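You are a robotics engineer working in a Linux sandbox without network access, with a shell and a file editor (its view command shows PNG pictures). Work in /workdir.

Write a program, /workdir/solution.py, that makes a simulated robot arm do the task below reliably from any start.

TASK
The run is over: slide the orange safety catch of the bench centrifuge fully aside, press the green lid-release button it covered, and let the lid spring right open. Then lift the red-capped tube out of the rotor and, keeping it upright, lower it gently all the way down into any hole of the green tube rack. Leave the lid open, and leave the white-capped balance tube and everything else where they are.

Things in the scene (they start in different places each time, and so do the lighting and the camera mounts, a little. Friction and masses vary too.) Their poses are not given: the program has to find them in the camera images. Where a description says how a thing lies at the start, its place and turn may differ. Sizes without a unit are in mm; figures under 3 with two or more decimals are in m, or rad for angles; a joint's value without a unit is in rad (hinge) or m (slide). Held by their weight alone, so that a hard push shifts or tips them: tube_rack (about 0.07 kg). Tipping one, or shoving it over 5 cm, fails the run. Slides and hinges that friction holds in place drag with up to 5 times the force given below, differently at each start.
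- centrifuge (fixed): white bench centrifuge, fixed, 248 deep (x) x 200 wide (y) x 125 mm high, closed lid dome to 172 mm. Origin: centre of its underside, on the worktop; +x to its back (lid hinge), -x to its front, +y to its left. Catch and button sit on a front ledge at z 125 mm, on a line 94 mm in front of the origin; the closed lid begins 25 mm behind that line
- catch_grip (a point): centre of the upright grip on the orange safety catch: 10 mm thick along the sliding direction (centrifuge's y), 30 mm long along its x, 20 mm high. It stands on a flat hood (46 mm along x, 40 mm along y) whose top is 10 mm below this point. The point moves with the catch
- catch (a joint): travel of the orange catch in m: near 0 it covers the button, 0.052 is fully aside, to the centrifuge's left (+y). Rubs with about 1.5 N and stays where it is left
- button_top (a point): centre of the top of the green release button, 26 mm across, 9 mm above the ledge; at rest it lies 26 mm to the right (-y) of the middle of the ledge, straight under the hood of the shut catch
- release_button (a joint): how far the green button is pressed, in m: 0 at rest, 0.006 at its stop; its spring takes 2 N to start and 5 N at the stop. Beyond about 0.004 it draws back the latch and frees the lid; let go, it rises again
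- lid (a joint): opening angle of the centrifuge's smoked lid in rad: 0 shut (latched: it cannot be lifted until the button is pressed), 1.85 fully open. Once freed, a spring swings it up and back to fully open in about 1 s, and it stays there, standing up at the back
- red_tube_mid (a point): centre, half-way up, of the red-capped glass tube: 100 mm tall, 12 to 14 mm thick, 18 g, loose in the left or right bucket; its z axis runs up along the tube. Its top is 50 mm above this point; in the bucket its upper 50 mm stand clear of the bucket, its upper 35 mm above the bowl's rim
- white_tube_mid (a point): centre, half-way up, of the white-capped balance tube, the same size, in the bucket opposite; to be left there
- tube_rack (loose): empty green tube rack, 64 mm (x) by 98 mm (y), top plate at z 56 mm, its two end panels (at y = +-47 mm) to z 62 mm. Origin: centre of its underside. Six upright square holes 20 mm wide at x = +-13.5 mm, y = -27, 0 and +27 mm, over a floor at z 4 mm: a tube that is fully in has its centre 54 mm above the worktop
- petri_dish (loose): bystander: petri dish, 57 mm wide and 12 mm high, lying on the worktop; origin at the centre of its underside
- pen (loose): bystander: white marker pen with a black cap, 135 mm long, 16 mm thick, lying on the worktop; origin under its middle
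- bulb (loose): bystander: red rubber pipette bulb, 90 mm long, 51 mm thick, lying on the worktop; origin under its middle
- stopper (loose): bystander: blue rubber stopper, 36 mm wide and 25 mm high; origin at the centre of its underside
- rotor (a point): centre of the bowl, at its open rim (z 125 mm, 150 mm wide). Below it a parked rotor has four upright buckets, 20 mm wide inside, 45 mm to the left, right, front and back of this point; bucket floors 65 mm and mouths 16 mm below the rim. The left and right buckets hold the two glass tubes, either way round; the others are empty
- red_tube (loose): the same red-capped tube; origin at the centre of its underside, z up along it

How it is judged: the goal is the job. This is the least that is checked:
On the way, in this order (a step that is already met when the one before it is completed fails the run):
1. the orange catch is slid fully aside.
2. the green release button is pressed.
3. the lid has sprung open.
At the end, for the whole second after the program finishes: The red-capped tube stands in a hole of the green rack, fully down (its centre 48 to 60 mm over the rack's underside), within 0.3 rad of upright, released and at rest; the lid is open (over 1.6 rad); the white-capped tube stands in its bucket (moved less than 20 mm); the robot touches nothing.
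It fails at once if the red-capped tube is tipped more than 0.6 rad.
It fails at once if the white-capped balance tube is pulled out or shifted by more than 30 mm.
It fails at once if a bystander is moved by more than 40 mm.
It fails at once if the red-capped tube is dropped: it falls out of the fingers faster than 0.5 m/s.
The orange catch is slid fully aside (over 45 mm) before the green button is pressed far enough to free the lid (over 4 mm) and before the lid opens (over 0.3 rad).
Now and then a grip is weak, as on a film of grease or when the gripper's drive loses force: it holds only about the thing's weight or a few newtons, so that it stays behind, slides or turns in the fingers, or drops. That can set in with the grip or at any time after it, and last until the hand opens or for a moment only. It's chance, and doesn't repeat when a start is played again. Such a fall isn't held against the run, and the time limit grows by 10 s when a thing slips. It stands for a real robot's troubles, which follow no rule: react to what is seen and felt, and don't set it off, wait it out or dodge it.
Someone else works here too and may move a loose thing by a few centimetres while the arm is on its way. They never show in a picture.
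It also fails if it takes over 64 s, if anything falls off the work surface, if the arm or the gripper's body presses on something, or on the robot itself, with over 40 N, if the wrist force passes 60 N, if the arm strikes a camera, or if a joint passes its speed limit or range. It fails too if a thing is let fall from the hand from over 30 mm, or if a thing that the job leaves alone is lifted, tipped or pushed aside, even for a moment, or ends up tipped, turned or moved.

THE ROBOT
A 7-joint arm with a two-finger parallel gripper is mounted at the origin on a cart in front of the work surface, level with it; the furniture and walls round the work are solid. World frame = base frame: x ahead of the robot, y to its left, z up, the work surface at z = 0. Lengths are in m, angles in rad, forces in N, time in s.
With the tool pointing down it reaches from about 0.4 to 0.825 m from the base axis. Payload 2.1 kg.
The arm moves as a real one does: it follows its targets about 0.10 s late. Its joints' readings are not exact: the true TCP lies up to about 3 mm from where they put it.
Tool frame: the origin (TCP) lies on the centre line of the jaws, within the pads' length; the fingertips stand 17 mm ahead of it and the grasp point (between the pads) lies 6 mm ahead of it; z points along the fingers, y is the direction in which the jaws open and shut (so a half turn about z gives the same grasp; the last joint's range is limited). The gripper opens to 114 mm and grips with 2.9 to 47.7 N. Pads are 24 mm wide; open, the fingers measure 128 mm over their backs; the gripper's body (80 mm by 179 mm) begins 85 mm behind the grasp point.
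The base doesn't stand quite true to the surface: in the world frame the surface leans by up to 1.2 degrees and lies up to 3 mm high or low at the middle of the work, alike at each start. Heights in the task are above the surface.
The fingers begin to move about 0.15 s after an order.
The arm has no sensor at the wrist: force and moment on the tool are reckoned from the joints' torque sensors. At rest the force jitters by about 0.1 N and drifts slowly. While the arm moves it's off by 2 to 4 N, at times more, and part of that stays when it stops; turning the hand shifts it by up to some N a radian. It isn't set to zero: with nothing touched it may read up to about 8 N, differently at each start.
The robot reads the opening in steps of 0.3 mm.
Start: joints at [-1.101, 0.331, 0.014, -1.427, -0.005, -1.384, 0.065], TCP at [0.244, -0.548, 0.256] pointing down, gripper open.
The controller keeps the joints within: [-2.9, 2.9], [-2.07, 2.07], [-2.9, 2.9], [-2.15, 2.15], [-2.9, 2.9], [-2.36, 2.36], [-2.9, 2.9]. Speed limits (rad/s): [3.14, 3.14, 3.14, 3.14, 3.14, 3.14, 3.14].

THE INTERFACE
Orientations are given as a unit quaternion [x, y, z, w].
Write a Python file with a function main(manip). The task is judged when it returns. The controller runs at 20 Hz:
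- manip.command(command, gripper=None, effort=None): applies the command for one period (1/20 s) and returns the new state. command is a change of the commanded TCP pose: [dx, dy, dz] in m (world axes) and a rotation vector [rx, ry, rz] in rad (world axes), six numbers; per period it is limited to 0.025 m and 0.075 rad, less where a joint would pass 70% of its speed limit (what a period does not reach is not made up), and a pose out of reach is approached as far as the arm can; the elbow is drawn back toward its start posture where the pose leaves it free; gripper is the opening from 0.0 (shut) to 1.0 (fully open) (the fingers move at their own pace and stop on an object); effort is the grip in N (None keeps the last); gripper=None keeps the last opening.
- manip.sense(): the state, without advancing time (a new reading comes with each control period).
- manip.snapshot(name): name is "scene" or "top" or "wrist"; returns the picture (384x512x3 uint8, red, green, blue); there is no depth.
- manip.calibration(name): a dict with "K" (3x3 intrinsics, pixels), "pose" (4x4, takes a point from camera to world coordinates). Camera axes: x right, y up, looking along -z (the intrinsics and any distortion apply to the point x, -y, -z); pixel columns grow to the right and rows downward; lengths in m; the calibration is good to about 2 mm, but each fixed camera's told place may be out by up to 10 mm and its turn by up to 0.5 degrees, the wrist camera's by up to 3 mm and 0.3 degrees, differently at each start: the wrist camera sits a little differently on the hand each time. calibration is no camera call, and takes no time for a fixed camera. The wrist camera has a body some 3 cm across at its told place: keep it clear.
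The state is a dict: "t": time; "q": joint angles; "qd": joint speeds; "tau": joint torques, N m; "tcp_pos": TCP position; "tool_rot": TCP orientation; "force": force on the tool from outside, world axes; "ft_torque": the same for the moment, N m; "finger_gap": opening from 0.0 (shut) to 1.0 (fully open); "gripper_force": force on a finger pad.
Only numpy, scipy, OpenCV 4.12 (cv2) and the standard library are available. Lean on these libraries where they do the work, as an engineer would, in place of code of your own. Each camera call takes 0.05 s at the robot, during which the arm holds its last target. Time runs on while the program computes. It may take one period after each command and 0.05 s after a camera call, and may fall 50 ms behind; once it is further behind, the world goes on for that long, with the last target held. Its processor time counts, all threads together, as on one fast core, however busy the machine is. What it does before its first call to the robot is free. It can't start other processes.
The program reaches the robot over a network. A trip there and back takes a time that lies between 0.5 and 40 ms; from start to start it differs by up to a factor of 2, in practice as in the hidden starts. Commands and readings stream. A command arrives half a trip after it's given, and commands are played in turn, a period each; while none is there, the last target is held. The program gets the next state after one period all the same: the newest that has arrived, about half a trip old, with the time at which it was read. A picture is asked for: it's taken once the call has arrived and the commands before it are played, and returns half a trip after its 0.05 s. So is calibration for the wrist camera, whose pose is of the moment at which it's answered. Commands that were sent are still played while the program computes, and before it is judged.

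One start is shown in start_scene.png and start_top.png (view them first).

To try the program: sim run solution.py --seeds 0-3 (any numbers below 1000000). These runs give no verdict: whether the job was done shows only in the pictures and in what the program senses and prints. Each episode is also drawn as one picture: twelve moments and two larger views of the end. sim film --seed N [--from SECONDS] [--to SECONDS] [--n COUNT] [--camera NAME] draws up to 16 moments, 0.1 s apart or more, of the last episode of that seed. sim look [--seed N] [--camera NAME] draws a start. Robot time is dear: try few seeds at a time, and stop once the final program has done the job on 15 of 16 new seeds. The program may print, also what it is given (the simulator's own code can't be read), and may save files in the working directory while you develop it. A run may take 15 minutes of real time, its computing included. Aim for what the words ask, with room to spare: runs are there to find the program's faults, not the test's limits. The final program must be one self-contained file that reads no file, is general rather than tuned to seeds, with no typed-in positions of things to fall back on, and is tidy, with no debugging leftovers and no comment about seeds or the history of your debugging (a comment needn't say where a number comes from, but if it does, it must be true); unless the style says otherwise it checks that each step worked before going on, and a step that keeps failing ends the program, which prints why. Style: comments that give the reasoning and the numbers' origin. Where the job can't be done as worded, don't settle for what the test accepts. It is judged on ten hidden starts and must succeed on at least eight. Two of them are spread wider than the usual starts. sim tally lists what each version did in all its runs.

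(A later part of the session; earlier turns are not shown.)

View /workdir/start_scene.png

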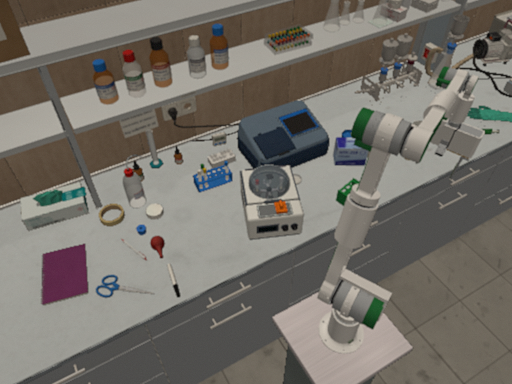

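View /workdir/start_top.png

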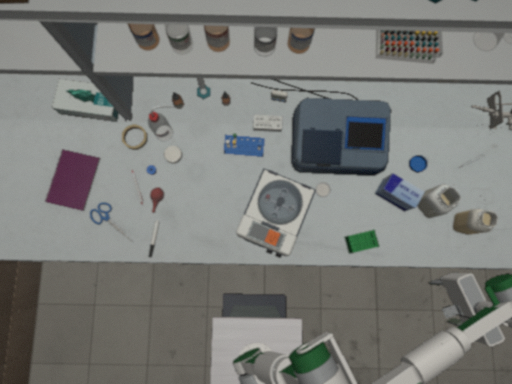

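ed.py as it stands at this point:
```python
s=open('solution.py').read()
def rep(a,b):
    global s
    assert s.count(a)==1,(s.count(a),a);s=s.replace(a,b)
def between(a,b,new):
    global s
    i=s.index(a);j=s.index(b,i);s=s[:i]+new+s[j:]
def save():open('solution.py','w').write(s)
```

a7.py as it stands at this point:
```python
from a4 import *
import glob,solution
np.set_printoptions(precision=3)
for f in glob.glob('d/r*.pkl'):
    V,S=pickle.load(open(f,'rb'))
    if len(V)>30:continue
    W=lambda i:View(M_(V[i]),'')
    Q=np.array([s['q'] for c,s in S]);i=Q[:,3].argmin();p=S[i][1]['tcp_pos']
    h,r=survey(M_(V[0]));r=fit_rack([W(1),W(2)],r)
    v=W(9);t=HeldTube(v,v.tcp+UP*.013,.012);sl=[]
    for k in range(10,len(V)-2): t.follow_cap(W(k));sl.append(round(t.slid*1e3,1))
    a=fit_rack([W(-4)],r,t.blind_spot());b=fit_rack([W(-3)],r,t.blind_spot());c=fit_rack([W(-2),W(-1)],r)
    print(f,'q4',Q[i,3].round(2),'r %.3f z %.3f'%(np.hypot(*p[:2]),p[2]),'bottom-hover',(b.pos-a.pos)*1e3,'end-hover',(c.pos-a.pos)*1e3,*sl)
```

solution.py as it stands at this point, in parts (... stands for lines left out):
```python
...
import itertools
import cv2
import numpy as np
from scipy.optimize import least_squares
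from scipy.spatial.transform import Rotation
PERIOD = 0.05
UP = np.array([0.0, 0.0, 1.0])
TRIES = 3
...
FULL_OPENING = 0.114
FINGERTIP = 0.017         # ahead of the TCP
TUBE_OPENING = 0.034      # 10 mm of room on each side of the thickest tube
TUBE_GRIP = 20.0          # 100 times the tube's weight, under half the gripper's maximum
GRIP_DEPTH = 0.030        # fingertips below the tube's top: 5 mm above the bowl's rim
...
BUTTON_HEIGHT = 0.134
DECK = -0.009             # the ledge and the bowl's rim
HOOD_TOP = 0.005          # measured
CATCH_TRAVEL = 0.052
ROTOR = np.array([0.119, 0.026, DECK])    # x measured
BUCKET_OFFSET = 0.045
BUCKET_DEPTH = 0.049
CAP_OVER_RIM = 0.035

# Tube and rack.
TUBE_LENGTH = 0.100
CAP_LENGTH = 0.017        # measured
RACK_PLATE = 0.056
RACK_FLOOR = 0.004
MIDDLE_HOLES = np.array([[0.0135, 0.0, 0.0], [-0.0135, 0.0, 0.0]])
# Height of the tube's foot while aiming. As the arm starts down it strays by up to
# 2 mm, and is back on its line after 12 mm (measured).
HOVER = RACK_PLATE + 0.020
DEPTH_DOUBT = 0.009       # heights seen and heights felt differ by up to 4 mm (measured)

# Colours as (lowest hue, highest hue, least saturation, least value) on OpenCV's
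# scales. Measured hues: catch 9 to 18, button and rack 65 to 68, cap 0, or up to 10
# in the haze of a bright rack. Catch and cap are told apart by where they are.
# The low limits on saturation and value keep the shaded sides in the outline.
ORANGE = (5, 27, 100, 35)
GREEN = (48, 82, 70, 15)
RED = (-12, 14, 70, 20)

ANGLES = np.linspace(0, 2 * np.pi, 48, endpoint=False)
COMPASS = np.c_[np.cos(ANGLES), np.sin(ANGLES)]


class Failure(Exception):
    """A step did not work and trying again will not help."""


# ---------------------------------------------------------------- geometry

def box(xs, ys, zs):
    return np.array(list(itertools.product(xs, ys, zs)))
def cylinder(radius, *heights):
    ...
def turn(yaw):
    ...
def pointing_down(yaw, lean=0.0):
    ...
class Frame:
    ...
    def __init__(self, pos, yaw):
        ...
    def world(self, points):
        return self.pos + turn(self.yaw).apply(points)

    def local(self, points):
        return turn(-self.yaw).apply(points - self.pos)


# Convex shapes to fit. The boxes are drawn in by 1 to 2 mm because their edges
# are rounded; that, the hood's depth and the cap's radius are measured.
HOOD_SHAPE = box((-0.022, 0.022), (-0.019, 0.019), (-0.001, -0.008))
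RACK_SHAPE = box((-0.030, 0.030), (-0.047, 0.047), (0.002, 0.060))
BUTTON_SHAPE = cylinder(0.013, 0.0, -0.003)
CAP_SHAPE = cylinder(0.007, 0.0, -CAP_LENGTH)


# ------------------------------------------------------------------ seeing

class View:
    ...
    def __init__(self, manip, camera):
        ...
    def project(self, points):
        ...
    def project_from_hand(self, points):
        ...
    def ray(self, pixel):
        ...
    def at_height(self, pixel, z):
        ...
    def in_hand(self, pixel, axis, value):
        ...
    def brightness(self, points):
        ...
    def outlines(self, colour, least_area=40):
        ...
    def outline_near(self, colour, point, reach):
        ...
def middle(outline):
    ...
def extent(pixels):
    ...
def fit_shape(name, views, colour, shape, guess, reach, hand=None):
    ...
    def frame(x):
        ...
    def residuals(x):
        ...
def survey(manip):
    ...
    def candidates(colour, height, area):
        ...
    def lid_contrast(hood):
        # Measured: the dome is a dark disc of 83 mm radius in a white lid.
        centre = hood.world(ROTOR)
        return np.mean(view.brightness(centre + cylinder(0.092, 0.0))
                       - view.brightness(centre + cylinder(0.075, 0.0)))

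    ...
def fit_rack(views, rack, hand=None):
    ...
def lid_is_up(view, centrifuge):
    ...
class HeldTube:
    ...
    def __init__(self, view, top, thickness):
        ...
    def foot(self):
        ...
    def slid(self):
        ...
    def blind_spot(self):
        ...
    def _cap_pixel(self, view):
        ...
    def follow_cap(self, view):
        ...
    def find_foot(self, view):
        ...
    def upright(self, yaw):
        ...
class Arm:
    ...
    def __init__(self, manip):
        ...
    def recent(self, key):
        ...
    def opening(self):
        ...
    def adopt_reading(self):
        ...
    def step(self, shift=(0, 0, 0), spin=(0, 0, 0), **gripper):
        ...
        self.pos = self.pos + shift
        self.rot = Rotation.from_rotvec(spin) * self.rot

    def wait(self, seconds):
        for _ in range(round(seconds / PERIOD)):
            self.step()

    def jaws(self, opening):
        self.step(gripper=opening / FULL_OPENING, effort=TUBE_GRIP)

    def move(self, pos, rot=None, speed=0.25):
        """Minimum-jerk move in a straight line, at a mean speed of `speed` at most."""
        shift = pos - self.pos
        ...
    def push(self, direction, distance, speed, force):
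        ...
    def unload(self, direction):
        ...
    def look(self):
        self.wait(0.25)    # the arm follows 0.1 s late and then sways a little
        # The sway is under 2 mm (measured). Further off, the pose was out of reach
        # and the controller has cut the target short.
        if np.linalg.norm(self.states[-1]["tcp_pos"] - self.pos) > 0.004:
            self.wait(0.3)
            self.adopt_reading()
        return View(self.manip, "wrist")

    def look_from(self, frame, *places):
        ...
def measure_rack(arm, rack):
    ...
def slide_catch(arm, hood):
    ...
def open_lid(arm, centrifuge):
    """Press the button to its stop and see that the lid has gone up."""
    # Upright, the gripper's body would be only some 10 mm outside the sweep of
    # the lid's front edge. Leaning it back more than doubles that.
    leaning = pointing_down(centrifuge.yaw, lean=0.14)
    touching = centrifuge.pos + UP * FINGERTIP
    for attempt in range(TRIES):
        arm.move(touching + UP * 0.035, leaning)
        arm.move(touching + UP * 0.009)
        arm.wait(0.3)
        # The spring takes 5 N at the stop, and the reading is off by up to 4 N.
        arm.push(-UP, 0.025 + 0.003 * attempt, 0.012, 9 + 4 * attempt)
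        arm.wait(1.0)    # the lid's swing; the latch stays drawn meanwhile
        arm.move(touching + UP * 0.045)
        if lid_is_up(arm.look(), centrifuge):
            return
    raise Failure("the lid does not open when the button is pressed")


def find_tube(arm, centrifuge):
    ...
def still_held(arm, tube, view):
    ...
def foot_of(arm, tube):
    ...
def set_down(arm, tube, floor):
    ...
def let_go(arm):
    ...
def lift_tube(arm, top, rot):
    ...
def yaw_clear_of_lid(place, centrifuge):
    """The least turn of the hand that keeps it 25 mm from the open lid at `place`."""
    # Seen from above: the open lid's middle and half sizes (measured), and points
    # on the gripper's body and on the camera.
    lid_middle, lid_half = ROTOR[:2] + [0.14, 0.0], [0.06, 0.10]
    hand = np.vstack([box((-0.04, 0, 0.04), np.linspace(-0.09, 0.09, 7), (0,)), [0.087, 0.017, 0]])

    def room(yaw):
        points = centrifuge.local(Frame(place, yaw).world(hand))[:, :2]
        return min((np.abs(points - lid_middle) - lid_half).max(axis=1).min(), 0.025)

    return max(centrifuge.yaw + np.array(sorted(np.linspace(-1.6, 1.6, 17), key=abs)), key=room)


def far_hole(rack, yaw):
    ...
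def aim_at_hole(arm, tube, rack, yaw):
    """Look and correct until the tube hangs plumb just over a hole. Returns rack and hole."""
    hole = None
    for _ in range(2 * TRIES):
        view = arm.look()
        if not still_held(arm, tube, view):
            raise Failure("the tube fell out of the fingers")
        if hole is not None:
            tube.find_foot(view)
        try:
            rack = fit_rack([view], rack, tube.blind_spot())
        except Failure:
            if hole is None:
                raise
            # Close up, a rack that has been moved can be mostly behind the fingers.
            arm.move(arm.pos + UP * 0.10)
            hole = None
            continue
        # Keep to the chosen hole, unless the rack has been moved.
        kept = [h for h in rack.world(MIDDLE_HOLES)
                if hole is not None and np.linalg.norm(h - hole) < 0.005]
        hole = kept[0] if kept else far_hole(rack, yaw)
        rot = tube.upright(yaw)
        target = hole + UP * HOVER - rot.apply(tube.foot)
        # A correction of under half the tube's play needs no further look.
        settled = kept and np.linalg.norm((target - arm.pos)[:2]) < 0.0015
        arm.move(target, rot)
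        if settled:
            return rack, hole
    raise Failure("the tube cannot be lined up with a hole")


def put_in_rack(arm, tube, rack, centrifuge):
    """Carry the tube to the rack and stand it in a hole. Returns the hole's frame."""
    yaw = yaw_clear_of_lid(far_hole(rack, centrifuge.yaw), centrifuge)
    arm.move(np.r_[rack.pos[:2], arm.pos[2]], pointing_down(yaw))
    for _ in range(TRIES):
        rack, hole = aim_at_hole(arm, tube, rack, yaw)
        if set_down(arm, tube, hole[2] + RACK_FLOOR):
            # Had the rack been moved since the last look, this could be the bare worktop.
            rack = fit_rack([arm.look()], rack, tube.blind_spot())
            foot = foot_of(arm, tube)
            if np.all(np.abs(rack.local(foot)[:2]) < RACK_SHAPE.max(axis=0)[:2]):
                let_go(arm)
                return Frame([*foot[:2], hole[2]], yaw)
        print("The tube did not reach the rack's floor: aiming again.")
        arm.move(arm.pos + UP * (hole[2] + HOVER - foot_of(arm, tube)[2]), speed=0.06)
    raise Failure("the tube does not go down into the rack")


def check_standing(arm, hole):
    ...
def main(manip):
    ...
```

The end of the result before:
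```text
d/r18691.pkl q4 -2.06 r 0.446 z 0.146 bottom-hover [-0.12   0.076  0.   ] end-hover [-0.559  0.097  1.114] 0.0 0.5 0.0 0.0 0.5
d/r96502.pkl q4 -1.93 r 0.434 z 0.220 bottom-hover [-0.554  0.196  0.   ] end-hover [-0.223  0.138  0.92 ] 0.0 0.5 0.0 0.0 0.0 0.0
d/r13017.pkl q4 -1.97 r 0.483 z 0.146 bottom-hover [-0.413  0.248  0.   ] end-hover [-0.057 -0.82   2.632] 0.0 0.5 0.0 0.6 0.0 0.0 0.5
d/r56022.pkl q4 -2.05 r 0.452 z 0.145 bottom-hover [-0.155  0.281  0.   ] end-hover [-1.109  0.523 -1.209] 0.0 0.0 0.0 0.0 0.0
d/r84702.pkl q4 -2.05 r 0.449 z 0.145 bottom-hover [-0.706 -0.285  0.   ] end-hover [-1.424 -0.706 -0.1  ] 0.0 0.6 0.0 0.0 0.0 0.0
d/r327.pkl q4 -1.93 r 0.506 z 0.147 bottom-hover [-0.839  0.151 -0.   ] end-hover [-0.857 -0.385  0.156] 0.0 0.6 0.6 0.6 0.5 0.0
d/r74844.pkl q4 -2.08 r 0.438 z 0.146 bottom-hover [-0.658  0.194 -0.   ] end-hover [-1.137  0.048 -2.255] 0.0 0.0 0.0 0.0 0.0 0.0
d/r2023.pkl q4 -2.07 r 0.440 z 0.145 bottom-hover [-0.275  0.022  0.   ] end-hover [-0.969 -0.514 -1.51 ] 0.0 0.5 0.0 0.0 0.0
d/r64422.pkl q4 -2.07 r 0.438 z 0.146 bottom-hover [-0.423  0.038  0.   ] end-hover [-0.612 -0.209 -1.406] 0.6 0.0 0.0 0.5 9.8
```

```bash
cd /workdir; python3 - <<'E'
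from ed import *
rep("""    leaning = pointing_down(centrifuge.yaw, lean=0.14)
""","""    # Within 0.42 m of the base the elbow's range allows less lean (measured).
    lean = np.interp(np.hypot(*centrifuge.pos[:2]), [0.38, 0.42], [0.0, 0.14])
    leaning = pointing_down(centrifuge.yaw, lean)
""")
save()
E
cat > injA.txt <<'E'

_pd=pointing_down
def pointing_down(y,lean=0.): return _pd(y,0. if lean>.13 else lean)
_rc=Arm.recent;_n=[0,0]
def rc(s,k):
    if k=='gripper_force':
        _n[0]+=1
        if _n[0]==2: return 3.
    return _rc(s,k)
Arm.recent=rc
_aim=aim_at_hole
def aim_at_hole(a,t,r,y):
    r,h=_aim(a,t,r,y);_n[1]+=1
    if _n[1]==1: a.move(a.pos+turn(r.yaw).apply([0,.008,0]))
    return r,h
E
cat > injB.txt <<'E'

_st=Arm.step;_n=[0]
def st(s,*a,**k):
    if _n[0]==0 and s.states[-1]['t']>19 and .009<s.opening<.015 and s.states[-1]['gripper_force']>10 and s.pos[2]>.171: _n[0]=1;k=dict(gripper=.15)
    elif 0<_n[0]<7:
        _n[0]+=1
        if _n[0]==7:k=dict(gripper=0.)
    _st(s,*a,**k)
Arm.step=st
E
cat solution.py dbg.txt injA.txt rec.txt > inj.py; sim run inj.py --seeds 11; cat solution.py dbg.txt injB.txt rec.txt > inj.py; sim run inj.py --seeds 12
```

```text
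seed 11: ran (54.36 s, 0.06 s of it while the program computed)
  peaks (forces smoothed over 0.04 s; joint_speed as a share of its limit): {'wrist_N': 14.11, 'joint_speed': 0.32}
  printed:
     fit rack 2 [ 0.4131 -0.4364 -0.0052] 0.172 m1.3 res0.43 [-1.8 -0.5 -5.2 -0.2]
     fit catch 2 [0.4487 0.1726 0.1406] 0.097 m1.0 res0.14 [11.2  1.8  1.6  0.7]
     push t11.3 hit=True cmd 72.5/78.9 went 58.9 Fmed 1.5 max 14.0
     fit catch 1 [0.4441 0.2199 0.1406] 0.097 m1.0 res0.07 [-4.7 47.3  0.  -0. ]
     fit button 1 [0.4496 0.1685 0.1356] 0.110 m0.0 res0.13 [ 0.8 -4.1 -0.   1.3]
     push t15.8 hit=True cmd 19.2/25.0 went 15.6 Fmed 1.9 max 10.9
     fit red cap 2 [0.5612 0.2504 0.1632] -0.020 m-0.3 res0.32 [ 0.1 -0.4  1.6 -2. ]
    The grip is weak: standing the tube in its bucket to grip it afresh.
     setdown True t28.9 left -0.1 F 5.6
     fit red cap 2 [0.5616 0.248  0.1609] -0.016 m-0.2 res0.16 [ 0.5 -2.7 -0.7 -1.6]
     fit rack 1 [ 0.4141 -0.4369 -0.0052] 0.176 m0.7 res0.08 [-1.9 -0.2  0.  -0.5]
     foot [-1.4552  0.2712 87.9209] d [ 0.7 -2.4 -0. ] lean 0.008 c 0.18 slid 0.0 r 6.0
     fit rack 1 [ 0.414  -0.4355 -0.0052] 0.176 m1.1 res0.11 [-3.7 -0.5 -0.  -0.6]
     setdown False t42.9 left 47.9 F 10.1
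    The tube did not reach the rack's floor: aiming again.
     fit rack 1 [ 0.4139 -0.4356 -0.0052] 0.178 m1.4 res0.06 [-4.1 -0.4  0.   0.2]
     foot [-1.7021  0.2634 87.9214] d [-0.2 -0.   0. ] lean 0.005 c 0.18 slid 0.0 r 6.0
     fit rack 1 [ 0.414  -0.4355 -0.0052] 0.181 m1.2 res0.13 [-4.1 -0.5 -0.   0.4]
     setdown True t49.5 left -4.0 F 6.9
     fit rack 1 [ 0.414  -0.4351 -0.0052] 0.174 m2.1 res0.08 [-5.  -0.7  0.  -0.6]
     fit red cap 2 [ 0.4277 -0.4345  0.0941] 0.103 m-0.5 res0.35 [ 0.5 -1.4 -4.7  0.6]
    Done: the lid is open and the red-capped tube stands in the rack.
    saved d/r66274.pkl t 53.0
seed 11 drawn, picture: /workdir/pics/film_14_11.png
1 run
seed 12: ran (42.94 s, 0.07 s of it while the program computed)
  peaks (forces smoothed over 0.04 s; joint_speed as a share of its limit): {'wrist_N': 15.44, 'joint_speed': 0.24}
  printed:
     fit rack 2 [ 0.5523 -0.2369  0.0003] -0.024 m1.7 res0.13 [-0.4 -0.2  0.3 -0.2]
     fit catch 2 [0.4186 0.065  0.1412] -0.053 m1.1 res0.49 [ 2.6 -5.6  2.2  0.7]
     push t10.6 hit=True cmd 76.3/78.9 went 60.9 Fmed 5.7 max 13.2
     fit catch 1 [0.4214 0.1169 0.1412] -0.051 m1.2 res0.15 [ 2.7 52.  -0.   0.1]
     fit button 1 [0.4192 0.0651 0.1362] -0.047 m-0.2 res0.10 [ 0.6  0.2 -0.   0.5]
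     push t15.1 hit=True cmd 19.2/25.0 went 17.0 Fmed 1.5 max 11.6
     fit red cap 2 [0.5374 0.038  0.1626] -0.006 m-0.2 res0.15 [ 0.3 -1.9  0.4 -0.6]
     HELD False t23.3 slid 0.0 gap 0.6 gf 0.0
    The grip is weak: standing the tube in its bucket to grip it afresh.
     fit red cap 2 [0.5377 0.0388 0.1637] -0.012 m-0.3 res0.26 [ 0.7 -1.1  1.5 -1.2]
     fit rack 1 [ 0.5529 -0.2378  0.0003] -0.028 m1.2 res0.11 [-2.1  0.3  0.  -0.3]
     foot [-0.7236 -0.3181 86.9397] d [-0.2 -1.4 -0. ] lean -0.003 c 0.16 slid 0.0 r 6.0
     fit rack 1 [ 0.5526 -0.2369  0.0003] -0.031 m1.9 res0.21 [-3.9  0.5  0.  -0.8]
     setdown True t38.2 left 0.4 F 5.3
     fit rack 1 [ 0.5526 -0.237   0.0003] -0.025 m2.9 res0.16 [-4.6  0.5  0.  -0.4]
     fit red cap 2 [ 0.5663 -0.2381  0.1036] -0.045 m-0.6 res0.24 [ 0.2 -0.7 -0.7  0.8]
    Done: the lid is open and the red-capped tube stands in the rack.
    saved d/r5480.pkl t 41.575
seed 12 drawn, picture: /workdir/pics/film_15_12.png
1 run
```

```bash
cd /workdir; python3 - <<'E'
from ed import *
rep("drawn in by 1 to 2 mm because their edges\n# are rounded; that, the hood's depth and the cap's radius are measured.","drawn in by 1 mm because their edges are\n# rounded; that, the hood's depth and the cap's radius are measured.")
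rep("box((-0.030, 0.030), (-0.047, 0.047), (0.002, 0.060))","box((-0.031, 0.031), (-0.048, 0.048), (0.001, 0.061))")
rep("The grip is weak: standing the tube in its bucket to grip it afresh.","The grip is weak or has slipped: starting again from the bucket.")
rep("""    # Seen from above: the open lid's middle and half sizes (measured), and points
    # on the gripper's body and on the camera.""","""    # Seen from above: middle and half sizes of a generous box round the open lid,
    # and points on the gripper's body and on the camera.""")
rep("# Measured: the dome is a dark disc of 83 mm radius in a white lid.","# The dome shows as a dark disc, some 85 mm in radius, in the white lid.")
rep("differ by up to 4 mm (measured)","differ by some 4 mm (measured)")
rep("""    # Upright, the gripper's body would be only some 10 mm outside the sweep of
    # the lid's front edge. Leaning it back more than doubles that.""","""    # Upright, the gripper's body would be only an estimated 10 mm outside the sweep
    # of the lid's front edge. Leaning it back by 0.14 rad adds 13 mm.""")
save()
E
python3 a7.py | cut -c1-140
python3 - <<'E'
from solution import *
for c,p in [((.45,0,.13,-.45),(.58,-.2)),((.45,0,.13,0),(.6,-.15)),((.45,.1,.13,.3),(.5,-.3))]: print(yaw_clear_of_lid(np.r_[p,0],Frame(c[:3],c[3])))
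E
cat > injC.txt <<'E'

_ft=find_tube
def find_tube(a,c):
    t,r=_ft(a,c);return t,pointing_down(c.yaw,.11)
yaw_clear_of_lid=lambda p,c:c.yaw-.8
E
cat solution.py dbg.txt injC.txt rec.txt > inj.py; sim run inj.py --seeds 13
```

```text
d/r18691.pkl q4 -2.06 r 0.446 z 0.146 bottom-hover [-0.078  0.132 -0.   ] end-hover [-0.426  0.249  0.709] 0.0 0.5 0.0 0.0 0.5
d/r96502.pkl q4 -1.93 r 0.434 z 0.220 bottom-hover [-0.574  0.195  0.   ] end-hover [-0.272  0.088  0.767] 0.0 0.5 0.0 0.0 0.0 0.0
d/r13017.pkl q4 -1.97 r 0.483 z 0.146 bottom-hover [-0.271  0.469 -0.   ] end-hover [-0.078 -0.708  2.367] 0.0 0.5 0.0 0.6 0.0 0.0 0.5
d/r56022.pkl q4 -2.05 r 0.452 z 0.145 bottom-hover [-0.102  0.234  0.   ] end-hover [-0.978  0.449 -1.494] 0.0 0.0 0.0 0.0 0.0
d/r5480.pkl q4 -2.1 r 0.425 z 0.145 bottom-hover [ 0.155 -0.014 -0.   ] end-hover [-0.164  0.095 -0.814] 0.0 0.0 0.0 34.7 1.1 1.1 1.1 1.1 1.
d/r84702.pkl q4 -2.05 r 0.449 z 0.145 bottom-hover [-0.506 -0.115  0.   ] end-hover [-1.433 -0.619 -0.318] 0.0 0.6 0.0 0.0 0.0 0.0
d/r327.pkl q4 -1.93 r 0.506 z 0.147 bottom-hover [-0.793  0.189 -0.   ] end-hover [-0.819 -0.29  -0.146] 0.0 0.6 0.6 0.6 0.5 0.0
d/r74844.pkl q4 -2.08 r 0.438 z 0.146 bottom-hover [-0.598  0.166 -0.   ] end-hover [-1.075 -0.015 -2.591] 0.0 0.0 0.0 0.0 0.0 0.0
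d/r66274.pkl q4 -1.99 r 0.407 z 0.221 bottom-hover [-0.117 -0.029  0.   ] end-hover [-1.959 -1.127 -4.013] 0.0 0.6 0.0 0.0 35.5 2.7 2.7 2.7 
d/r2023.pkl q4 -2.07 r 0.440 z 0.145 bottom-hover [-0.212  0.076 -0.   ] end-hover [-0.898 -0.408 -1.76 ] 0.0 0.5 0.0 0.0 0.0
d/r64422.pkl q4 -2.07 r 0.438 z 0.146 bottom-hover [-0.428 -0.005 -0.   ] end-hover [-0.532 -0.255 -1.716] 0.6 0.0 0.0 0.5 9.8
-2.0500000000000003
0.3999999999999999
0.3
seed 13: ran (34.88 s)
  peaks (forces smoothed over 0.04 s; joint_speed as a share of its limit): {'wrist_N': 15.63, 'joint_speed': 0.3}; upsets: ['tube_rack was moved 32 mm at 1.4 s']
  printed:
     fit rack 2 [ 0.5091 -0.227  -0.0016] 0.026 m0.1 res0.20 [-2.8 -1.8 -1.6  0. ]
     fit catch 2 [0.4809 0.0528 0.1418] -0.180 m1.0 res0.32 [-11.8  -7.6   2.8   3. ]
     push t10.4 hit=True cmd 75.0/78.9 went 61.3 Fmed 3.8 max 13.7
     fit catch 1 [0.4897 0.1014 0.1418] -0.176 m1.2 res0.08 [ 8.9 48.6  0.   0.4]
     fit button 1 [0.481  0.0503 0.1368] -0.178 m-0.6 res0.13 [ 0.2 -2.5 -0.   0.2]
     push t14.9 hit=True cmd 19.2/25.0 went 16.8 Fmed 0.4 max 9.9
     fit red cap 2 [0.5953 0.0106 0.1659] -0.012 m-0.5 res0.19 [ 0.6  0.4  3.1 -1.2]
     fit rack 1 [ 0.5059 -0.2268 -0.0016] 0.031 m0.4 res0.21 [-2.2 -0.2 -0.   1.2]
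     foot [-11.4015   1.4592  86.0589] d [-10.3  -1.7  -0.6] lean -0.113 c 0.12 slid 0.0 r 6.0
     fit rack 1 [ 0.5068 -0.2262 -0.0016] 0.027 m0.0 res0.19 [-2.5 -1.  -0.   0.2]
     setdown True t30.2 left 3.3 F 5.9
     fit rack 1 [ 0.5069 -0.2257 -0.0016] 0.027 m0.6 res0.14 [-1.9 -1.3 -0.  -0. ]
     fit red cap 2 [ 0.5195 -0.2272  0.1003] -0.972 m-0.5 res0.15 [-0.8 -1.3 -2.1  0.8]
    Done: the lid is open and the red-capped tube stands in the rack.
    saved d/r46009.pkl t 33.575
seed 13 drawn, picture: /workdir/pics/film_16_13.png
1 run
```

```bash
cd /workdir; python3 - <<'E'
from ed import *
between("        rot = tube.upright(yaw)\n","        if settled:","""        # A correction of under half the tube's play needs no further look.
        settled = kept and np.linalg.norm((foot_of(arm, tube) - hole)[:2]) < 0.0015
        rot = tube.upright(yaw)
        arm.move(hole + UP * HOVER - rot.apply(tube.foot), rot)
""")
rep("Returns the hole's frame.","Returns where it stands.")
save()
E
sed -n '/^def measure_rack/,$p' solution.py; sim run solution.py --seeds 100-107
```

```text
def measure_rack(arm, rack):
    """Two pictures 100 mm apart give the rack's height while the hand is still empty."""
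    # At 0.22 the fingertips pass 30 mm over the shut lid, should it be close by.
    arm.move(rack.world([-0.03, -0.06, 0.22]), pointing_down(rack.yaw))
    arm.wait(0.45)
    arm.adopt_reading()
    views = [View(arm.manip, "wrist")] + arm.look_from(rack, [-0.03, 0.04, 0.22])
    return fit_rack(views, rack)


def slide_catch(arm, hood):
    """Push the catch to its stop with shut fingers. Returns the centrifuge's frame."""
    # The hand stays in front of the ledge so that the fingers don't hide it.
    lookout = [-0.03, 0.02, 0.07]
    views = arm.look_from(hood, [-0.03, -0.07, 0.08], lookout)
    hood = shut = fit_shape("catch", views, ORANGE, HOOD_SHAPE, hood, 0.05)
    left = turn(hood.yaw).apply([0, 1, 0])
    for attempt in range(TRIES):
        # Half the grip (5 mm), half the shut fingers (7 mm) and 10 mm of room;
        # the fingertips 8 mm over the hood, so that they cover 12 mm of the grip.
        beside = hood.world([0, -0.022, FINGERTIP + 0.008])
        arm.move(beside + UP * 0.03, pointing_down(shut.yaw))
        arm.move(beside)
        # The catch drags with up to 7.5 N and the reading is off by up to 4 N, so
        # more than that is the stop. The arm yields up to 1.3 mm per N (measured).
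        force = 13 + 5 * attempt
        to_go = CATCH_TRAVEL - shut.local(hood.pos)[1]
        arm.wait(0.3)
        arm.push(left, 0.010 + to_go + 0.0013 * force, 0.025, force)
        arm.unload(left)
        arm.move(arm.pos - left * 0.006)
        arm.move(arm.pos + UP * 0.025)

        views = arm.look_from(shut, lookout)
        hood = fit_shape("catch", views, ORANGE, HOOD_SHAPE, hood, 0.08)
        # The catch need not start at zero, so its travel is taken from the button,
        # which lies wholly bare once the hood has gone 33 mm.
        if shut.local(hood.pos)[1] > 0.035:
            guess = Frame(shut.pos - UP * HOOD_TOP, shut.yaw)
            button = fit_shape("button", views, GREEN, BUTTON_SHAPE, guess, 0.03)
            centrifuge = Frame(button.pos, shut.yaw)
            if centrifuge.local(hood.pos)[1] > CATCH_TRAVEL - 0.003:
                return centrifuge
    raise Failure("the catch does not slide fully aside")


def open_lid(arm, centrifuge):
    """Press the button to its stop and see that the lid has gone up."""
    # Upright, the gripper's body would be only an estimated 10 mm outside the sweep
    # of the lid's front edge. Leaning it back by 0.14 rad adds 13 mm.
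    # Within 0.42 m of the base the elbow's range allows less lean (measured).
    lean = np.interp(np.hypot(*centrifuge.pos[:2]), [0.38, 0.42], [0.0, 0.14])
    leaning = pointing_down(centrifuge.yaw, lean)
    touching = centrifuge.pos + UP * FINGERTIP
    for attempt in range(TRIES):
        arm.move(touching + UP * 0.035, leaning)
        arm.move(touching + UP * 0.009)
        arm.wait(0.3)
        # The spring takes 5 N at the stop, and the reading is off by up to 4 N.
        arm.push(-UP, 0.025 + 0.003 * attempt, 0.012, 9 + 4 * attempt)
        arm.wait(1.0)    # the lid's swing; the latch stays drawn meanwhile
        arm.move(touching + UP * 0.045)
        if lid_is_up(arm.look(), centrifuge):
            return
    raise Failure("the lid does not open when the button is pressed")


def find_tube(arm, centrifuge):
    """The top of the red-capped tube, and the hand's orientation for gripping it."""
    # The camera is 72 mm ahead of the TCP: this puts it over the bowl, well short of the lid.
    views = arm.look_from(centrifuge, ROTOR + [-0.05, -0.055, 0.09], ROTOR + [-0.05, 0.025, 0.09])
    for side in (-1, 1):
        centred = centrifuge.world(ROTOR + [0, side * BUCKET_OFFSET, CAP_OVER_RIM])
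        if views[0].outline_near(RED, centred, 0.025) is not None:
            break
    else:
        raise Failure("the red-capped tube is in neither bucket")
    top = fit_shape("red cap", views, RED, CAP_SHAPE, Frame(centred, 0.0), 0.025).pos
    # A top further off centre than the bucket's 4 mm of play means that the tube leans
    # on the mouth, by up to 0.16 rad. The hand follows at most half of that, which
    # keeps the camera clear of the lid; the rest is taken out over the rack.
    spin = np.cross(UP, top - centred)
    offset = max(np.linalg.norm(spin), 0.004)
    lean = min((offset - 0.004) / (TUBE_LENGTH - BUCKET_DEPTH), 0.08)
    return top, Rotation.from_rotvec(spin / offset * lean) * pointing_down(centrifuge.yaw)


def still_held(arm, tube, view):
    return arm.opening > tube.radius and tube.follow_cap(view)


def foot_of(arm, tube):
    return arm.pos + arm.rot.apply(tube.foot)


def set_down(arm, tube, floor):
    """Lower the held tube until it stands. False if it is stopped above the height `floor`.

    The arm is soft, so it stalls on contact well before the force shows above its noise.
    """
    arm.wait(0.2)
    start, unloaded = arm.pos[2], arm.recent("force")[2]
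    while (height := foot_of(arm, tube)[2] - floor) > -DEPTH_DOUBT:
        speed = 0.025 if height > DEPTH_DOUBT else 0.008
        arm.step(-UP * speed * PERIOD)
        before, now = arm.states[-3], arm.states[-1]
        stalled = before["tcp_pos"][2] - now["tcp_pos"][2] < 0.002 * (now["t"] - before["t"])
        # The first 8 mm are for getting going; a free move may read up to 4 N.
        if (stalled and start - arm.pos[2] > 0.008) or now["force"][2] - unloaded > 6:
            break
    arm.unload(-UP)
    # The tube may have slid either way in the fingers, so its depth is taken from the
    # cap. One that has slid right out has gone down the hole by itself.
    return not still_held(arm, tube, arm.look()) or foot_of(arm, tube)[2] < floor + DEPTH_DOUBT


def let_go(arm):
    arm.jaws(TUBE_OPENING)
    arm.wait(0.5)
    arm.move(arm.pos + UP * (GRIP_DEPTH + 0.03))


def lift_tube(arm, top, rot):
    """Grip the tube and draw it straight up. None, with the hand clear, if the grip is bad."""
    along = rot.apply([0, 0, 1])
    grip = top + along * (GRIP_DEPTH - FINGERTIP)
    arm.jaws(TUBE_OPENING)
    arm.move(grip - along * (GRIP_DEPTH + 0.015), rot)
    arm.move(grip, speed=0.06)
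    arm.jaws(0.0)
    arm.wait(0.35)
    view = arm.look()
    if not 0.009 < arm.opening < 0.018:    # tubes are 12 to 14 mm thick
        print("The fingers did not close on the tube.")
        let_go(arm)
        return None
    tube = HeldTube(view, top, arm.opening)
    # The first check comes while the bucket still guides the tube. At the second
    # its foot is 20 mm above the balance tube and the catch.
    clear = TUBE_LENGTH + 0.02
    for rise in (0.02, clear):
        arm.move(grip + UP * rise, speed=0.1)
        held = still_held(arm, tube, arm.look())
        # The cap's place is good to about 1 mm (measured), so 3 mm is a real slide.
        if held and tube.slid < 0.003 and arm.recent("gripper_force") > TUBE_GRIP / 2:
            continue
        print("The grip is weak or has slipped: starting again from the bucket.")
        if held:
            arm.move(grip + UP * min(rise, tube.slid + BUCKET_DEPTH + 0.02))
        if not held or set_down(arm, tube, top[2] - TUBE_LENGTH):
            let_go(arm)
            return None
        print("The tube missed the bucket, so it cannot be let go: carrying on with it.")
        arm.move(grip + UP * clear, speed=0.1)
        break
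    return tube


def yaw_clear_of_lid(place, centrifuge):
    """The least turn of the hand that keeps it 25 mm from the open lid at `place`."""
    # Seen from above: middle and half sizes of a generous box round the open lid,
    # and points on the gripper's body and on the camera.
    lid_middle, lid_half = ROTOR[:2] + [0.14, 0.0], [0.06, 0.10]
    hand = np.vstack([box((-0.04, 0, 0.04), np.linspace(-0.09, 0.09, 7), (0,)), [0.087, 0.017, 0]])

    def room(yaw):
        points = centrifuge.local(Frame(place, yaw).world(hand))[:, :2]
        return min((np.abs(points - lid_middle) - lid_half).max(axis=1).min(), 0.025)

    return max(centrifuge.yaw + np.array(sorted(np.linspace(-1.6, 1.6, 17), key=abs)), key=room)


def far_hole(rack, yaw):
    """The middle hole on the camera's side: over it the foot has only rack behind it."""
    return max(rack.world(MIDDLE_HOLES), key=lambda hole: hole @ turn(yaw).apply([1, 0, 0]))


def aim_at_hole(arm, tube, rack, yaw):
    """Look and correct until the tube hangs plumb just over a hole. Returns rack and hole."""
    hole = None
    for _ in range(2 * TRIES):
        view = arm.look()
        if not still_held(arm, tube, view):
            raise Failure("the tube fell out of the fingers")
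        if hole is not None:
            tube.find_foot(view)
        try:
            rack = fit_rack([view], rack, tube.blind_spot())
        except Failure:
            if hole is None:
                raise
            # Close up, a rack that has been moved can be mostly behind the fingers.
            arm.move(arm.pos + UP * 0.10)
            hole = None
            continue
        # Keep to the chosen hole, unless the rack has been moved.
        kept = [h for h in rack.world(MIDDLE_HOLES)
                if hole is not None and np.linalg.norm(h - hole) < 0.005]
        hole = kept[0] if kept else far_hole(rack, yaw)
        # A correction of under half the tube's play needs no further look.
        settled = kept and np.linalg.norm((foot_of(arm, tube) - hole)[:2]) < 0.0015
        rot = tube.upright(yaw)
        arm.move(hole + UP * HOVER - rot.apply(tube.foot), rot)
        if settled:
            return rack, hole
    raise Failure("the tube cannot be lined up with a hole")


def put_in_rack(arm, tube, rack, centrifuge):
    """Carry the tube to the rack and stand it in a hole. Returns where it stands."""
    yaw = yaw_clear_of_lid(far_hole(rack, centrifuge.yaw), centrifuge)
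    arm.move(np.r_[rack.pos[:2], arm.pos[2]], pointing_down(yaw))
    for _ in range(TRIES):
        rack, hole = aim_at_hole(arm, tube, rack, yaw)
        if set_down(arm, tube, hole[2] + RACK_FLOOR):
            # Had the rack been moved since the last look, this could be the bare worktop.
            rack = fit_rack([arm.look()], rack, tube.blind_spot())
            foot = foot_of(arm, tube)
            if np.all(np.abs(rack.local(foot)[:2]) < RACK_SHAPE.max(axis=0)[:2]):
                let_go(arm)
                return Frame([*foot[:2], hole[2]], yaw)
        print("The tube did not reach the rack's floor: aiming again.")
        arm.move(arm.pos + UP * (hole[2] + HOVER - foot_of(arm, tube)[2]), speed=0.06)
    raise Failure("the tube does not go down into the rack")


def check_standing(arm, hole):
    """See that the released tube's cap is over the hole, at the height of one fully down."""
    expected = Frame(hole.pos + UP * (RACK_FLOOR + TUBE_LENGTH), hole.yaw)
    views = arm.look_from(expected, [-0.03, 0.0, 0.10], [-0.03, -0.08, 0.10])
    error = fit_shape("red cap", views, RED, CAP_SHAPE, expected, 0.03).pos - expected.pos
    # Leaning across its square hole, the tube's top can be 16 mm off centre.
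    if np.hypot(*error[:2]) > 0.018 or abs(error[2]) > DEPTH_DOUBT:
        raise Failure("the tube does not stand fully down in its hole")


def main(manip):
    try:
        hood, rack = survey(manip)
        arm = Arm(manip)
        arm.jaws(0.0)
        rack = measure_rack(arm, rack)
        centrifuge = slide_catch(arm, hood)
        open_lid(arm, centrifuge)
        for _ in range(TRIES):
            tube = lift_tube(arm, *find_tube(arm, centrifuge))
            if tube is not None:
                break
        else:
            raise Failure("the tube cannot be gripped firmly")
        check_standing(arm, put_in_rack(arm, tube, rack, centrifuge))
        print("Done: the lid is open and the red-capped tube stands in the rack.")
    except Failure as reason:
        print(f"Stopped: {reason}.")
seed 100: ran (36.06 s)
  peaks (forces smoothed over 0.04 s; joint_speed as a share of its limit): {'wrist_N': 16.77, 'joint_speed': 0.38}
  printed:
    Done: the lid is open and the red-capped tube stands in the rack.
seed 101: ran (35.18 s)
  peaks (forces smoothed over 0.04 s; joint_speed as a share of its limit): {'wrist_N': 15.69, 'joint_speed': 0.45}
  printed:
    Done: the lid is open and the red-capped tube stands in the rack.
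seed 102: ran (35.38 s)
  peaks (forces smoothed over 0.04 s; joint_speed as a share of its limit): {'wrist_N': 17.52, 'joint_speed': 0.43}; upsets: ['tube_rack was moved 26 mm at 1.5 s']
  printed:
    Done: the lid is open and the red-capped tube stands in the rack.
seed 103: ran (38.13 s)
  peaks (forces smoothed over 0.04 s; joint_speed as a share of its limit): {'wrist_N': 14.89, 'joint_speed': 0.31}; upsets: ['tube_rack was moved 18 mm at 1.3 s']
  printed:
    Done: the lid is open and the red-capped tube stands in the rack.
seed 104: ran (35.7 s)
  peaks (forces smoothed over 0.04 s; joint_speed as a share of its limit): {'wrist_N': 11.79, 'joint_speed': 0.29}
  printed:
    Done: the lid is open and the red-capped tube stands in the rack.
seed 105: ran (4.97 s)
  peaks (forces smoothed over 0.04 s; joint_speed as a share of its limit): {'wrist_N': 1.37, 'joint_speed': 0.15}; upsets: ['tube_rack was moved 29 mm at 3.0 s']
  printed:
    Stopped: what was taken for the rack has the wrong shape.
seed 106: ran (35.52 s)
  peaks (forces smoothed over 0.04 s; joint_speed as a share of its limit): {'wrist_N': 13.0, 'joint_speed': 0.28}
  printed:
    Done: the lid is open and the red-capped tube stands in the rack.
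seed 107: ran (35.03 s)
  peaks (forces smoothed over 0.04 s; joint_speed as a share of its limit): {'wrist_N': 14.14, 'joint_speed': 0.31}
  printed:
    Done: the lid is open and the red-capped tube stands in the rack.
seed 100 drawn, picture: /workdir/pics/film_24_100.png
seed 101 drawn, picture: /workdir/pics/film_24_101.png
seed 102 drawn, picture: /workdir/pics/film_24_102.png
seed 103 drawn, picture: /workdir/pics/film_24_103.png
seed 104 drawn, picture: /workdir/pics/film_24_104.png
seed 105 drawn, picture: /workdir/pics/film_24_105.png
seed 106 drawn, picture: /workdir/pics/film_24_106.png
seed 107 drawn, picture: /workdir/pics/film_24_107.png
8 run
```

```bash
cd /workdir; python3 - <<'E'
from ed import *
rep('"""A step did not work and trying again will not help."""','''"""A step did not work; the message says why."""


def persist(step, *args):
    """Run a step that only looks, and so can safely be repeated if it fails."""
    for _ in range(TRIES - 1):
        try:
            return step(*args)
        except Failure as reason:
            print(f"Looking again: {reason}.")
    return step(*args)''')
between("def measure_rack","    left = turn(hood.yaw)",'''def measure_rack(arm, rack):
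    """The rack's frame, with its height from two pictures taken 100 mm apart."""
    # At 0.22 the fingertips pass 30 mm over the shut lid, should it be close by.
    right, left = [-0.03, -0.06, 0.22], [-0.03, 0.04, 0.22]
    # A first look places the pair so that the fingers hide no corner.
    rack = fit_rack(arm.look_from(rack, right), rack)
    arm.settle()
    views = arm.look_from(Frame(rack.pos, 0.0), right, left)
    # Moved between the two pictures, the rack would seem to be at a false height.
    # The true one, 15 mm from zero at worst, makes them disagree by under 5 mm.
    first, second = (fit_rack([view], rack) for view in views)
    if np.linalg.norm(first.pos - second.pos) > 0.006:
        raise Failure("the rack moved while it was being measured")
    return fit_rack(views, rack)


def measure_catch(arm, hood):
    """The frame of the hood's top, from two pictures taken 90 mm apart."""
    views = arm.look_from(hood, LEDGE_LOOKOUT + [0, -0.09, 0.01], LEDGE_LOOKOUT)
    return fit_shape("catch", views, ORANGE, HOOD_SHAPE, hood, 0.05)


def slide_catch(arm, shut):
    """Push the catch from the frame `shut` to its stop. Returns the centrifuge's frame."""
    hood = shut
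''')
rep("arm.look_from(shut, lookout)","arm.look_from(shut, LEDGE_LOOKOUT)")
rep("CAP_OVER_RIM = 0.035\n","""CAP_OVER_RIM = 0.035
# The TCP's place, from the shut hood, at which the fingers hide neither catch nor button.
LEDGE_LOOKOUT = np.array([-0.03, 0.02, 0.07])
""")
rep("""            self.wait(0.3)
            self.adopt_reading()
""","""            self.settle()
""")
rep("""    def jaws(self""","""    def settle(self):
        self.wait(0.3)
        self.adopt_reading()

    def jaws(self""")
rep("""        # The sway is under 2 mm (measured). Further off, the pose was out of reach
        # and the controller has cut the target short.""","""        # The sway is under 2 mm (measured). Further off, the controller's target is
        # not the one kept here, as when a pose was out of reach.""")
rep("""    arm.settle()
    views""","""    arm.settle()    # the very first reading can be 5 mm from the target (measured)
    views""")
rep("""            if hole is None:
                raise
            # Close up, a rack that has been moved can be mostly behind the fingers.
            arm.move(arm.pos + UP * 0.10)
""","""            # A rack that has been moved can be mostly behind the fingers: stand back.
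            arm.move(Frame(rack.pos, yaw).world([-0.03, 0.0, 0.27]))
""")
rep("""        rack = measure_rack(arm, rack)
        centrifuge = slide_catch(arm, hood)""","""        rack = persist(measure_rack, arm, rack)
        centrifuge = slide_catch(arm, persist(measure_catch, arm, hood))""")
rep("hood, rack = survey(manip)","hood, rack = persist(survey, manip)")
rep("*find_tube(arm, centrifuge))","*persist(find_tube, arm, centrifuge))")
rep("        check_standing(arm, put_in_rack(","        persist(check_standing, arm, put_in_rack(")
save()
E
sim run solution.py --seeds 105; sim run solution.py --seeds 200-207
```

```text
seed 105: ran (39.58 s)
  peaks (forces smoothed over 0.04 s; joint_speed as a share of its limit): {'wrist_N': 12.8, 'joint_speed': 0.26}; upsets: ['tube_rack was moved 29 mm at 4.0 s']
  printed:
    Looking again: the rack moved while it was being measured.
    Done: the lid is open and the red-capped tube stands in the rack.
seed 105 drawn, picture: /workdir/pics/film_25_105.png
1 run
seed 200: ran (36.02 s)
  peaks (forces smoothed over 0.04 s; joint_speed as a share of its limit): {'wrist_N': 13.35, 'joint_speed': 0.29}
  printed:
    Done: the lid is open and the red-capped tube stands in the rack.
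seed 201: ran (36.6 s)
  peaks (forces smoothed over 0.04 s; joint_speed as a share of its limit): {'wrist_N': 15.23, 'joint_speed': 0.3}
  printed:
    Done: the lid is open and the red-capped tube stands in the rack.
seed 202: ran (35.36 s)
  peaks (forces smoothed over 0.04 s; joint_speed as a share of its limit): {'wrist_N': 17.1, 'joint_speed': 0.48}
  printed:
    Done: the lid is open and the red-capped tube stands in the rack.
seed 203: ran (37.83 s)
  peaks (forces smoothed over 0.04 s; joint_speed as a share of its limit): {'wrist_N': 18.05, 'joint_speed': 0.39}; upsets: ['tube_rack was moved 23 mm at 27.2 s']
  printed:
    Done: the lid is open and the red-capped tube stands in the rack.
seed 204: ran (36.83 s)
  peaks (forces smoothed over 0.04 s; joint_speed as a share of its limit): {'wrist_N': 14.16, 'joint_speed': 0.32}
  printed:
    Done: the lid is open and the red-capped tube stands in the rack.
seed 205: ran (37.23 s)
  peaks (forces smoothed over 0.04 s; joint_speed as a share of its limit): {'wrist_N': 17.31, 'joint_speed': 0.46}; upsets: ['tube_rack was moved 21 mm at 1.9 s']
  printed:
    Done: the lid is open and the red-capped tube stands in the rack.
seed 206: ran (36.77 s)
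  peaks (forces smoothed over 0.04 s; joint_speed as a share of its limit): {'wrist_N': 14.98, 'joint_speed': 0.29}; upsets: ['tube_rack was moved 22 mm at 26.3 s']
  printed:
    Done: the lid is open and the red-capped tube stands in the rack.
seed 207: ran (36.58 s)
  peaks (forces smoothed over 0.04 s; joint_speed as a share of its limit): {'wrist_N': 16.29, 'joint_speed': 0.3}; upsets: ['tube_rack was moved 16 mm at 1.4 s']
  printed:
    Done: the lid is open and the red-capped tube stands in the rack.
seed 200 drawn, picture: /workdir/pics/film_33_200.png
seed 201 drawn, picture: /workdir/pics/film_33_201.png
seed 202 drawn, picture: /workdir/pics/film_33_202.png
seed 203 drawn, picture: /workdir/pics/film_33_203.png
seed 204 drawn, picture: /workdir/pics/film_33_204.png
seed 205 drawn, picture: /workdir/pics/film_33_205.png
seed 206 drawn, picture: /workdir/pics/film_33_206.png
seed 207 drawn, picture: /workdir/pics/film_33_207.png
8 run
```

```bash
cd /workdir; sim run solution.py --seeds 208-215 | grep -v drawn; sim tally; python3 - <<'E'
import cv2,glob,numpy as np
ims=[]
for s in range(200,216):
    im=cv2.imread(glob.glob(f'pics/film_*_{s}.png')[0]);c=np.hstack([im[770:1000,110:340],im[770:1000,770:1050]]).copy();cv2.putText(c,str(s),(4,18),0,.6,(0,0,255),2);ims.append(c)
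cv2.imwrite('m.png',np.vstack([np.hstack(ims[i:i+4]) for i in range(0,16,4)]))
E
```

View /workdir/m.png

```text
seed 208: ran (36.18 s)
  peaks (forces smoothed over 0.04 s; joint_speed as a share of its limit): {'wrist_N': 13.16, 'joint_speed': 0.24}
  printed:
    Done: the lid is open and the red-capped tube stands in the rack.
seed 209: ran (36.05 s)
  peaks (forces smoothed over 0.04 s; joint_speed as a share of its limit): {'wrist_N': 17.74, 'joint_speed': 0.62}
  printed:
    Done: the lid is open and the red-capped tube stands in the rack.
seed 210: ran (46.29 s)
  peaks (forces smoothed over 0.04 s; joint_speed as a share of its limit): {'wrist_N': 13.76, 'joint_speed': 0.29}; upsets: ['tube_rack was moved 23 mm at 3.3 s']
  printed:
    The grip is weak or has slipped: starting again from the bucket.
    Done: the lid is open and the red-capped tube stands in the rack.
seed 211: ran (39.33 s)
  peaks (forces smoothed over 0.04 s; joint_speed as a share of its limit): {'wrist_N': 12.52, 'joint_speed': 0.28}; upsets: ['tube_rack was moved 22 mm at 4.0 s']
  printed:
    Looking again: the rack moved while it was being measured.
    Done: the lid is open and the red-capped tube stands in the rack.
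seed 212: ran (35.88 s)
  peaks (forces smoothed over 0.04 s; joint_speed as a share of its limit): {'wrist_N': 15.01, 'joint_speed': 0.36}
  printed:
    Done: the lid is open and the red-capped tube stands in the rack.
seed 213: ran (36.78 s)
  peaks (forces smoothed over 0.04 s; joint_speed as a share of its limit): {'wrist_N': 13.16, 'joint_speed': 0.29}
  printed:
    Done: the lid is open and the red-capped tube stands in the rack.
seed 214: ran (37.13 s)
  peaks (forces smoothed over 0.04 s; joint_speed as a share of its limit): {'wrist_N': 14.89, 'joint_speed': 0.28}; upsets: ['tube_rack was moved 24 mm at 1.6 s']
  printed:
    Done: the lid is open and the red-capped tube stands in the rack.
seed 215: ran (35.62 s)
  peaks (forces smoothed over 0.04 s; joint_speed as a share of its limit): {'wrist_N': 12.06, 'joint_speed': 0.24}; upsets: ['tube_rack was moved 25 mm at 1.5 s']
  printed:
    Done: the lid is open and the red-capped tube stands in the rack.
8 run
version 1, p0.py: 1 runs, on seeds 0; peak wrist force 0 N, highest fall 0 mm, largest shift of a thing to be left alone 0 mm
version 2, p1.py: 1 runs, on seeds 0; peak wrist force 1 N, highest fall 0 mm, largest shift of a thing to be left alone 0 mm
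version 3, dev.py: 1 runs, on seeds 1; peak wrist force 19 N, highest fall 0 mm, largest shift of a thing to be left alone 0 mm
version 4, dev.py: 4 runs, on seeds 2-5; peak wrist force 17 N, highest fall 0 mm, largest shift of a thing to be left alone 0 mm
version 5, dev.py: 6 runs, on seeds 5-10; peak wrist force 15 N, highest fall 0 mm, largest shift of a thing to be left alone 0 mm
version 6, inj.py: 1 runs, on seeds 11; peak wrist force 14 N, highest fall 0 mm, largest shift of a thing to be left alone 0 mm
version 7, inj.py: 1 runs, on seeds 12; peak wrist force 15 N, highest fall 14 mm, largest shift of a thing to be left alone 0 mm
version 8, inj.py: 1 runs, on seeds 13; peak wrist force 16 N, highest fall 0 mm, largest shift of a thing to be left alone 0 mm
version 9, solution.py: 8 runs, on seeds 100-107; peak wrist force 18 N, highest fall 0 mm, largest shift of a thing to be left alone 0 mm
version 10, solution.py as it stands: 17 runs, on seeds 105,200-215; peak wrist force 18 N, highest fall 0 mm, largest shift of a thing to be left alone 0 mm
```

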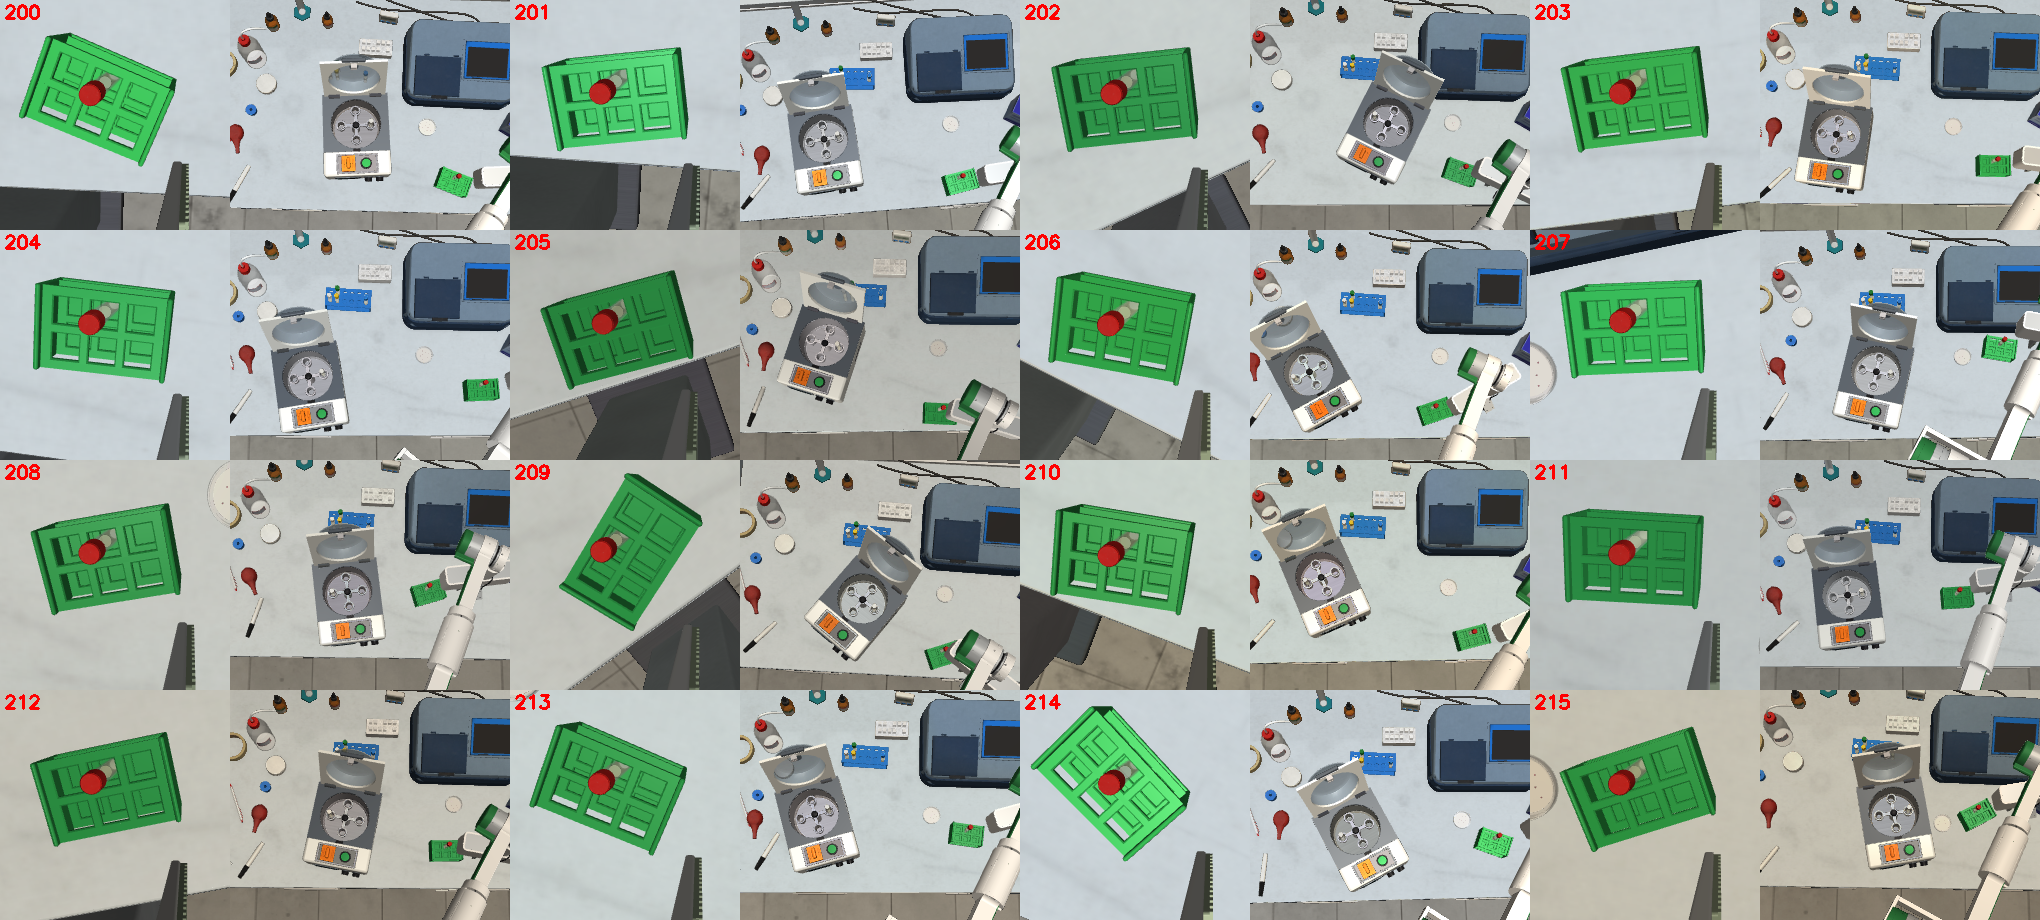

